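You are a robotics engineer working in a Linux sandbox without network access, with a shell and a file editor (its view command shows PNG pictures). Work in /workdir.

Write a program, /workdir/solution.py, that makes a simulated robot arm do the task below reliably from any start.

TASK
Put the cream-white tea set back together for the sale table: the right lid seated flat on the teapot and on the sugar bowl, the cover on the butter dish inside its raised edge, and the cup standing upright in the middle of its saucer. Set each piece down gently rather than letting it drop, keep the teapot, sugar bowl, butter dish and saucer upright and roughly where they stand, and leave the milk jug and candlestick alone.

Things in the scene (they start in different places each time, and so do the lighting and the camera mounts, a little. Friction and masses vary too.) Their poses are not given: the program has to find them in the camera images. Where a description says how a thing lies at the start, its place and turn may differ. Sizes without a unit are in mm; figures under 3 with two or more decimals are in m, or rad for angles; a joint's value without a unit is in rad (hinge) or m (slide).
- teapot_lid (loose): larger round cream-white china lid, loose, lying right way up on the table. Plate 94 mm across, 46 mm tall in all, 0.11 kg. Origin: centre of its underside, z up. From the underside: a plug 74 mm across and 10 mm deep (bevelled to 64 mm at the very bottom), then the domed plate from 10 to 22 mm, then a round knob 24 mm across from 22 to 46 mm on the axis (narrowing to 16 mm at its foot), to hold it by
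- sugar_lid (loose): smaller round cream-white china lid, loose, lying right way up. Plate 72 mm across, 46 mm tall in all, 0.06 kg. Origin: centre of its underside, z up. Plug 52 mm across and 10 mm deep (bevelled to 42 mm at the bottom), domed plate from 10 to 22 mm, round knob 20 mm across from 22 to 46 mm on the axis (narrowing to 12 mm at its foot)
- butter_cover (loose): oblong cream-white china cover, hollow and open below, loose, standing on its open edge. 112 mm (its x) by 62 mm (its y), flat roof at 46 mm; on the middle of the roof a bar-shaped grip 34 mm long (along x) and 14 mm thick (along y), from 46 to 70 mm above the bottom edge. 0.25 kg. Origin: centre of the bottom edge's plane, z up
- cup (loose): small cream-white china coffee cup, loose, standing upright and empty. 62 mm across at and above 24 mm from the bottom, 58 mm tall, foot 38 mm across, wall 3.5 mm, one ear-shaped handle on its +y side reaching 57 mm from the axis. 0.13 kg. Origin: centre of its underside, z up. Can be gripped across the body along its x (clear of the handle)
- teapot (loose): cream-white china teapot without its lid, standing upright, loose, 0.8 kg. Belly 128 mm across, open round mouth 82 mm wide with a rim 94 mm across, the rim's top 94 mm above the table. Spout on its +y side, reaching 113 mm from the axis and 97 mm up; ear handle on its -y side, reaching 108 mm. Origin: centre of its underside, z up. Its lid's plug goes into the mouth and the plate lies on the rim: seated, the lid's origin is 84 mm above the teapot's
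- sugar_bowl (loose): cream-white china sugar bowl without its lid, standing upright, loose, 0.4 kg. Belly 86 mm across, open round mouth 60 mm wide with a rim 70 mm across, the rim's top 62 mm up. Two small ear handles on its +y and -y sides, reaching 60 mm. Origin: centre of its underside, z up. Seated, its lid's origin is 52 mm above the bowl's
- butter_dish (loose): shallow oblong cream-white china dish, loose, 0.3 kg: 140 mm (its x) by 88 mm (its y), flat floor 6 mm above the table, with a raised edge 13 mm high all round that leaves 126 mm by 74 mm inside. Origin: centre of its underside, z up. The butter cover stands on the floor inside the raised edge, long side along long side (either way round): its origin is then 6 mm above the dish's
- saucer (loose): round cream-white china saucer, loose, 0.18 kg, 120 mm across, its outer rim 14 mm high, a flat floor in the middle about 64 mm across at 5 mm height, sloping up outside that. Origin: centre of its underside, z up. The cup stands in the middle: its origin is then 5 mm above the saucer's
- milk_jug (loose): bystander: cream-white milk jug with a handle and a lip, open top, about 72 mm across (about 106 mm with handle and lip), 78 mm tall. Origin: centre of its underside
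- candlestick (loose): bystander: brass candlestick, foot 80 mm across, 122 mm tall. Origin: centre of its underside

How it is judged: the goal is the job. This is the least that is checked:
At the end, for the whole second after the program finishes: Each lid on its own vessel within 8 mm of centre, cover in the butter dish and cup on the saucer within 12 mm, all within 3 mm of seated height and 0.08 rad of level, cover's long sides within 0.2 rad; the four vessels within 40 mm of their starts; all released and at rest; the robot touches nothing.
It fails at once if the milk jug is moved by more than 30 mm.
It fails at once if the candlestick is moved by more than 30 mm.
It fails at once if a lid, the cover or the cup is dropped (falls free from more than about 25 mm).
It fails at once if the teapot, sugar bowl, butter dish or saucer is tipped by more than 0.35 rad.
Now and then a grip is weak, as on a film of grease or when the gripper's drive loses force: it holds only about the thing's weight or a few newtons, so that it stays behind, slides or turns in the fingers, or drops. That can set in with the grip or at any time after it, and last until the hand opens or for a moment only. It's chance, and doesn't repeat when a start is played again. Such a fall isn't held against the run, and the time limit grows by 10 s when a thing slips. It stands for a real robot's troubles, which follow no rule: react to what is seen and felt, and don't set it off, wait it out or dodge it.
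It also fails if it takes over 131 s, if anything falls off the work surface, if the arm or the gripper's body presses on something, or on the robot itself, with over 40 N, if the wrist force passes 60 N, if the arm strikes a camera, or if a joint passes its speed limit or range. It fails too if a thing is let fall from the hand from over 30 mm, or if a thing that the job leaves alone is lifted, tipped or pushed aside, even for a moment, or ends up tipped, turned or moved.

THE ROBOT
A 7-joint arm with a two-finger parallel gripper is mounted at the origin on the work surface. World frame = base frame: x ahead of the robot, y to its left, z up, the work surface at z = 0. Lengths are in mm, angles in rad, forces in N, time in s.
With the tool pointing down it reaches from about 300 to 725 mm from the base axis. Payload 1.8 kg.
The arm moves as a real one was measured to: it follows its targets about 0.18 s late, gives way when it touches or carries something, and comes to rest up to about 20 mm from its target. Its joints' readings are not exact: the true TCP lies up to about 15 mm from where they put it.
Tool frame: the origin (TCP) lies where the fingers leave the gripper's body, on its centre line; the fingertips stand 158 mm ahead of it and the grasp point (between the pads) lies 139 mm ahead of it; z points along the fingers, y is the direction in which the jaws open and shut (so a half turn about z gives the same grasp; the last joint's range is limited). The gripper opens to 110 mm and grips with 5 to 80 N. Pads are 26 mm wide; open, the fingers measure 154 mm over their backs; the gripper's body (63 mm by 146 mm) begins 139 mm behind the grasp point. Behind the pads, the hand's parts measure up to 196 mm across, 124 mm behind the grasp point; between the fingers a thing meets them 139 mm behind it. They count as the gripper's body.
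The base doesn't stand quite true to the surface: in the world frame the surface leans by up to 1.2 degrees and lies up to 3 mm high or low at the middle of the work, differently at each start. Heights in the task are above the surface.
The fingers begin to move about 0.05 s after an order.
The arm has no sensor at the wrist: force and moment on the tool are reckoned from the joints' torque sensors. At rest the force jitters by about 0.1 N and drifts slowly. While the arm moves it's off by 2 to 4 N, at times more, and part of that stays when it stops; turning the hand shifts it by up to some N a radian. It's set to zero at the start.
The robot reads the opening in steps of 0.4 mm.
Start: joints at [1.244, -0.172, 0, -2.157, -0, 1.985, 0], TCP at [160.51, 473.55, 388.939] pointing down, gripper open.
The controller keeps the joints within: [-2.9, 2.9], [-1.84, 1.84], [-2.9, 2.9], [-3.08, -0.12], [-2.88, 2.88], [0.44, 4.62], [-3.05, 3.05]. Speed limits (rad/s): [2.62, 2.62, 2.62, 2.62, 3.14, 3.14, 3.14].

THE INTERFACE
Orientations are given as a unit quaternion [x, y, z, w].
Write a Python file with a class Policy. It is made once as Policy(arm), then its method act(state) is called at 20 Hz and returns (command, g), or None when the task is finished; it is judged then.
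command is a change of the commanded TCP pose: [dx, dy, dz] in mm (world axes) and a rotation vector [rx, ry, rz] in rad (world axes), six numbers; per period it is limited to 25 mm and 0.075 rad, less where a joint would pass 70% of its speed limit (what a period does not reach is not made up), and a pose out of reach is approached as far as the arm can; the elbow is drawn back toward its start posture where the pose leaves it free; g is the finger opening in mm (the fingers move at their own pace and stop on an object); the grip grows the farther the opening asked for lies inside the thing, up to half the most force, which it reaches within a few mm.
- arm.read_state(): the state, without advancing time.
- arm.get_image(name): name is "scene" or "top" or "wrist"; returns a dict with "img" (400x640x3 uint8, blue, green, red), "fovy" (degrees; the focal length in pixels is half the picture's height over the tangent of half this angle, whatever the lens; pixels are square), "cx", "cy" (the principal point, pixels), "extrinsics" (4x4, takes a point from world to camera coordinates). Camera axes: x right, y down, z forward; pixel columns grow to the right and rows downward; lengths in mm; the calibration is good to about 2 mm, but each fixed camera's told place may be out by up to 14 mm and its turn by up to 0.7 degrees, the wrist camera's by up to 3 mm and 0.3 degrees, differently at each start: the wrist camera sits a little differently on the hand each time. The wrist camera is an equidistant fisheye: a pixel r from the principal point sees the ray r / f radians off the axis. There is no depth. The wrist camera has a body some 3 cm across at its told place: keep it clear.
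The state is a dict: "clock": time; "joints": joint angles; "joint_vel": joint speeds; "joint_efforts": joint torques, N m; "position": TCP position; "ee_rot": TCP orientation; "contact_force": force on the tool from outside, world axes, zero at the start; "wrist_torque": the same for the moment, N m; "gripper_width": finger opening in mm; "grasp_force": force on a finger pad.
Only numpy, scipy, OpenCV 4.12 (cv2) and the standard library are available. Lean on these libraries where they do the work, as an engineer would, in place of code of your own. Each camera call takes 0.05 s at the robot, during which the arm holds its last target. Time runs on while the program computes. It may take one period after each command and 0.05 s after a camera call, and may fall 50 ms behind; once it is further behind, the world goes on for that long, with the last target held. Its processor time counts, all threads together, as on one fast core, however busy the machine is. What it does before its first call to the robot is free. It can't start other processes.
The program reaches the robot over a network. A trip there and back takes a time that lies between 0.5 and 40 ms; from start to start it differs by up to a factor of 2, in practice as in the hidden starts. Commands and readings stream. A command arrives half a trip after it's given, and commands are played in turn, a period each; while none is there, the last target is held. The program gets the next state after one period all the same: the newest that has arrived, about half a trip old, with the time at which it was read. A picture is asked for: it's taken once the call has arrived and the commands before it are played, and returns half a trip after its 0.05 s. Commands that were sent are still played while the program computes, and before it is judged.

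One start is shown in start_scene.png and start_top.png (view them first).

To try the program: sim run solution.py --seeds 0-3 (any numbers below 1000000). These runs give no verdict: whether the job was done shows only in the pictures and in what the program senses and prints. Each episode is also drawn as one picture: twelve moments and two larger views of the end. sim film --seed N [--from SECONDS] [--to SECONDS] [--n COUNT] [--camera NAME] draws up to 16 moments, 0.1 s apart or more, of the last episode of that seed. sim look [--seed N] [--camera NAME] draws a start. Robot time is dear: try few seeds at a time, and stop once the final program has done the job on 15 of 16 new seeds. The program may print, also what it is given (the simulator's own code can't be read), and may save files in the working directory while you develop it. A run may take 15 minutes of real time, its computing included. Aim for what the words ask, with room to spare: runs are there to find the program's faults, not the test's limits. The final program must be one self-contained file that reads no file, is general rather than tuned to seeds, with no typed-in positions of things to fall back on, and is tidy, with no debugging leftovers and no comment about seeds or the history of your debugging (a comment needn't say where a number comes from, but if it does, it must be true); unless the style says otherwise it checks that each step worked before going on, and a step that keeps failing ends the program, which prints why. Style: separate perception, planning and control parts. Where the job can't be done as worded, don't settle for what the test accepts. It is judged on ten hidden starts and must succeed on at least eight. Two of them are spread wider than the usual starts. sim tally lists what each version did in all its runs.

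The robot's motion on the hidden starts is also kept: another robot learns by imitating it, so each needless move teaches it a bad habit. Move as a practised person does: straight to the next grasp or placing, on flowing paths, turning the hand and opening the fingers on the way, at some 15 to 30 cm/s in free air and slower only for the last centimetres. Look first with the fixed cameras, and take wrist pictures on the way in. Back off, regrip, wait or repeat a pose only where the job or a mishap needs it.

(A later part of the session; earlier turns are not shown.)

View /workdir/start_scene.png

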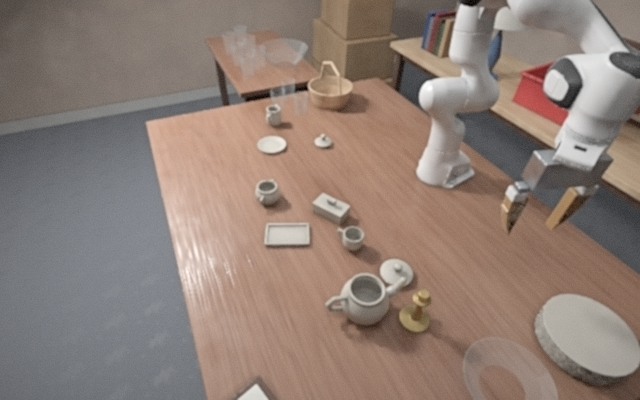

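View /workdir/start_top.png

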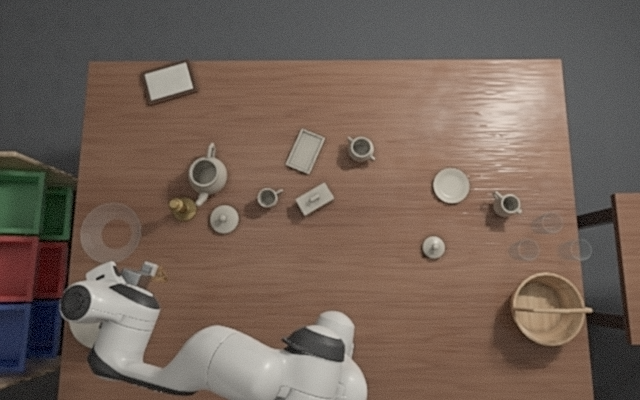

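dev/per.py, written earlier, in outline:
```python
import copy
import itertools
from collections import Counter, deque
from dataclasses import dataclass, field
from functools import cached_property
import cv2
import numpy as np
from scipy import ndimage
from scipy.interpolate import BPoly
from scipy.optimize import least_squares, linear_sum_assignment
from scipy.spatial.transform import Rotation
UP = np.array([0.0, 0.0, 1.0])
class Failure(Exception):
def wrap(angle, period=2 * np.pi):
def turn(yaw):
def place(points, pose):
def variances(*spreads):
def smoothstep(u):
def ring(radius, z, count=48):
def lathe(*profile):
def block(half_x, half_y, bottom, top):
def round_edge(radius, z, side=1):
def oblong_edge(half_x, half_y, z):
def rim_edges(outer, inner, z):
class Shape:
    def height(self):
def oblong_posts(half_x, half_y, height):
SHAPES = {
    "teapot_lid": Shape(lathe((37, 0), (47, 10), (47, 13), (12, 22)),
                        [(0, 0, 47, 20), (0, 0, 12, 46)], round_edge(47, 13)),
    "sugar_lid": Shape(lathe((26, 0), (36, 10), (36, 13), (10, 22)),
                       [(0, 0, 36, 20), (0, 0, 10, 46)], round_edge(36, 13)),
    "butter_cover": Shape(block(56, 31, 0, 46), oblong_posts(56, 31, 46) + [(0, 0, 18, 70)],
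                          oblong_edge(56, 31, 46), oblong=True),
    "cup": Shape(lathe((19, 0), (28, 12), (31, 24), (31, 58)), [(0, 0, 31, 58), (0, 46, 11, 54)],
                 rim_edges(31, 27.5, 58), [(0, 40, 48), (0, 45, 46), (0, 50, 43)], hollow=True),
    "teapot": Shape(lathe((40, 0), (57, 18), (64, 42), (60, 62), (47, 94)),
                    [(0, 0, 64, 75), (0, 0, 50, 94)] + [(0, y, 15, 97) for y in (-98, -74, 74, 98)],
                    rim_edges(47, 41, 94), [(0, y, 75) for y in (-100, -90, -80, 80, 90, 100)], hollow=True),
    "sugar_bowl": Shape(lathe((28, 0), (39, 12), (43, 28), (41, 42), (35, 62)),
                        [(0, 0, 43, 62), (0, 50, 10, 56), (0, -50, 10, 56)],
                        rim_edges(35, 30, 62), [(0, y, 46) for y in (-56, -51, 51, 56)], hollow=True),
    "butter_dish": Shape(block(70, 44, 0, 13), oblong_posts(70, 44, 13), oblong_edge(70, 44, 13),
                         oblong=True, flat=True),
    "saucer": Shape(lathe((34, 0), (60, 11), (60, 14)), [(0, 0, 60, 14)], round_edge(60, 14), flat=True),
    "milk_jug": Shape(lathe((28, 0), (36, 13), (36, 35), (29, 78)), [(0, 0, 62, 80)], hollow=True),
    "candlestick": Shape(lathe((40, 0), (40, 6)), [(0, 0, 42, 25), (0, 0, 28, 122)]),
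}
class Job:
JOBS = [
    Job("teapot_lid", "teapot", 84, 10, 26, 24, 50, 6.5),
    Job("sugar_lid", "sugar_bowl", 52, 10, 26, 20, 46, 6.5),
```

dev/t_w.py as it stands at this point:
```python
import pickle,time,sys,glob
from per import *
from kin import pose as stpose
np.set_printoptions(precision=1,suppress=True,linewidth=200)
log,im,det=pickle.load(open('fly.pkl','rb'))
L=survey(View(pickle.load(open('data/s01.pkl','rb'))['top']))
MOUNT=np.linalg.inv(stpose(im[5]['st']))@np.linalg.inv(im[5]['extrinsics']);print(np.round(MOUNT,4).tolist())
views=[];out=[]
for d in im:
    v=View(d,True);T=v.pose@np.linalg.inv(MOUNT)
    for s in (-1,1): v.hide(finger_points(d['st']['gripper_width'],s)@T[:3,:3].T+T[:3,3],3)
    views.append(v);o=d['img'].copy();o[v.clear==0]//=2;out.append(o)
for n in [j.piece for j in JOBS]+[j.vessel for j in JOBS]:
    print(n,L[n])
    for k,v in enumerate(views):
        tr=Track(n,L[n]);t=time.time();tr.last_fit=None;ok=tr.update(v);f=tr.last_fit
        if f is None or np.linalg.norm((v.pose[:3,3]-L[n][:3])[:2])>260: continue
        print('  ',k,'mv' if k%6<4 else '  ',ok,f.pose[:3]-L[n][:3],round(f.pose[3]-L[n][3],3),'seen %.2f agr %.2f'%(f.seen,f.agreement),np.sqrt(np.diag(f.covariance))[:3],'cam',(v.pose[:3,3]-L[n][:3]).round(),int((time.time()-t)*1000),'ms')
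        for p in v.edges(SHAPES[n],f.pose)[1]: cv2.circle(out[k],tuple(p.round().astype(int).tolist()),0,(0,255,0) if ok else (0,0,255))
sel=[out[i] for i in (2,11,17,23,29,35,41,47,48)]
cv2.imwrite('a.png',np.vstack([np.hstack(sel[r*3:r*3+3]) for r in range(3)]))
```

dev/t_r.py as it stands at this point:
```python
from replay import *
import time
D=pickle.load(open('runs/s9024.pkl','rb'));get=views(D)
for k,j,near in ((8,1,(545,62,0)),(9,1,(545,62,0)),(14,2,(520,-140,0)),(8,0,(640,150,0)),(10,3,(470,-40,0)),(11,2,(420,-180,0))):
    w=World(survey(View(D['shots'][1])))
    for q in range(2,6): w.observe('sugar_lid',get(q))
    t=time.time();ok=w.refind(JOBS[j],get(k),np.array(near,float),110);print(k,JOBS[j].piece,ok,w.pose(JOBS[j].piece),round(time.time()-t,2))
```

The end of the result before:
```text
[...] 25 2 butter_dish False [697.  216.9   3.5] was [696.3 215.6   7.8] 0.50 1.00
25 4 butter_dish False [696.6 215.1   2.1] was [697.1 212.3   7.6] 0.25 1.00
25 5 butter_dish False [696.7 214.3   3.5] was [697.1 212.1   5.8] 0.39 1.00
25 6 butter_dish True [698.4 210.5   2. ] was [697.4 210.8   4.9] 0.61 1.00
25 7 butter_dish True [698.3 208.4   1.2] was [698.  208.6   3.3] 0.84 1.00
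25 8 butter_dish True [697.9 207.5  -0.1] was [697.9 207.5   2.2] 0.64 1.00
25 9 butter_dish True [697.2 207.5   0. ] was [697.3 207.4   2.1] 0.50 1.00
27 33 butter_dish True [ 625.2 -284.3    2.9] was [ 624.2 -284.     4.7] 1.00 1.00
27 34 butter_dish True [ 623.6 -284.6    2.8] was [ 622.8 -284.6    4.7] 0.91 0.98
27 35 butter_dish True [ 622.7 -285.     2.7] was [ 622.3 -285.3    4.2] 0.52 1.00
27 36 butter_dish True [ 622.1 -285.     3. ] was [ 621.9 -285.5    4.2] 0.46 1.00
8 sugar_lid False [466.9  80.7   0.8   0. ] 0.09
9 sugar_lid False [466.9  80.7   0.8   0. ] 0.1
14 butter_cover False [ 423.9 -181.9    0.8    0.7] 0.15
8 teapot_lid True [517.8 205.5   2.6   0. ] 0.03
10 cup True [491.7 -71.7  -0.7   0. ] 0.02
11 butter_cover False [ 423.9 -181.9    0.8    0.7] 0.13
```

```bash
cd /workdir/dev; cat > dbgr.py <<'E'
import per,numpy as np,cv2
_f=per.fit_pose;_r=per.right_way_up;OUT=[]
def fp(v,s,*a,**k):
    r=_f(v,s,*a,**k)
    if ON[0]:
        print('    fit',r.pose,'seen %.2f agr %.2f'%(r.seen,r.agreement),_r(v,s,r.pose) if r.agreement>.4 else '')
        if not OUT or OUT[-1][1] is not ON[0]: im=v.image.astype(np.uint8);im[v.clear==0]//=2;OUT.append((im,ON[0]))
        for p in v.edges(s,r.pose)[1]: cv2.circle(OUT[-1][0],tuple(p.round().astype(int).tolist()),0,(0,255,0) if r.agreement>.65 else (0,0,255))
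    return r
ON=[None];per.fit_pose=fp
E
sed -i 's/^import time/import time,dbgr/; s/t=time.time();ok=w.refind(JOBS\[j\],get(k),np.array(near,float),110);/dbgr.ON[0]=[k];t=time.time();ok=w.refind(JOBS[j],get(k),np.array(near,float),110);dbgr.ON[0]=None;/' t_r.py; echo "cv2.imwrite('a.png',np.vstack([np.hstack([o[0] for o in dbgr.OUT[i:i+3]]) for i in (0,3)]))" >> t_r.py; python3 t_r.py
```

View /workdir/dev/a.png

```text
    fit [498.7   9.7   1.3  -0. ] seen 0.71 agr 0.41 False
    fit [600.   32.6   0.2   0. ] seen 0.31 agr 0.93 False
    fit [554.  119.1   2.7   0. ] seen 1.00 agr 0.38 
    fit [607.2  55.8  72.2   0. ] seen 1.00 agr 0.79 False
    fit [594.   17.8  60.    0. ] seen 0.73 agr 0.34 
    fit [513.2  20.   56.6  -0. ] seen 0.60 agr 0.38 
8 sugar_lid False [466.9  80.7   0.8   0. ] 0.06
    fit [465.1  86.9  11.    0. ] seen 1.00 agr 0.85 False
    fit [531.4 119.4  -3.   -0. ] seen 1.00 agr 0.31 
    fit [453.2  95.9  -3.1   0. ] seen 1.00 agr 0.29 
    fit [603.7  50.6  56.6  -0. ] seen 1.00 agr 0.85 False
    fit [498.4  99.2  57.9   0. ] seen 1.00 agr 0.31 
    fit [612.6 106.   58.1  -0. ] seen 1.00 agr 0.29 
9 sugar_lid False [466.9  80.7   0.8   0. ] 0.06
    fit [ 566.2 -154.9    0.3    0.1] seen 0.93 agr 0.40 
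    fit [ 566.2 -154.8    0.3    0.1] seen 0.93 agr 0.50 True
    fit [ 566.2 -154.9    0.3    0.1] seen 0.91 agr 0.40 
    fit [ 566.2 -154.8    0.3    3.2] seen 0.93 agr 0.50 True
    fit [ 588.4 -128.9    3.4    1.7] seen 1.00 agr 0.40 
14 butter_cover False [ 423.9 -181.9    0.8    0.7] 0.16
    fit [517.8 205.5   2.6   0. ] seen 1.00 agr 1.00 True
    fit [602.8  44.2  -0.4  -0. ] seen 0.50 agr 0.67 False
    fit [507.1 206.3   1.6  -0. ] seen 1.00 agr 0.19 
8 teapot_lid True [517.8 205.5   2.6   0. ] 0.06
    fit [491.7 -71.7  -0.7   0. ] seen 1.00 agr 0.95 True
    fit [442.9 -40.8   1.6   0. ] seen 1.00 agr 0.19 
    fit [498.  -14.1  -1.2  -0. ] seen 1.00 agr 0.25 
10 cup True [491.7 -71.7  -0.7   0. ] 0.04
    fit [587.3 -73.3  -0.3  -0. ] seen 0.64 agr 0.53 True
    fit [ 423.6 -179.5   -1.1    0.7] seen 0.43 agr 0.88 True
    fit [587.1 -72.9   1.    3.1] seen 0.62 agr 0.40 
    fit [560.2 -93.4   2.9   1.4] seen 0.93 agr 0.33 
    fit [587.3 -56.4   0.3  -0. ] seen 0.50 agr 0.40 
11 butter_cover False [ 423.9 -181.9    0.8    0.7] 0.15
```

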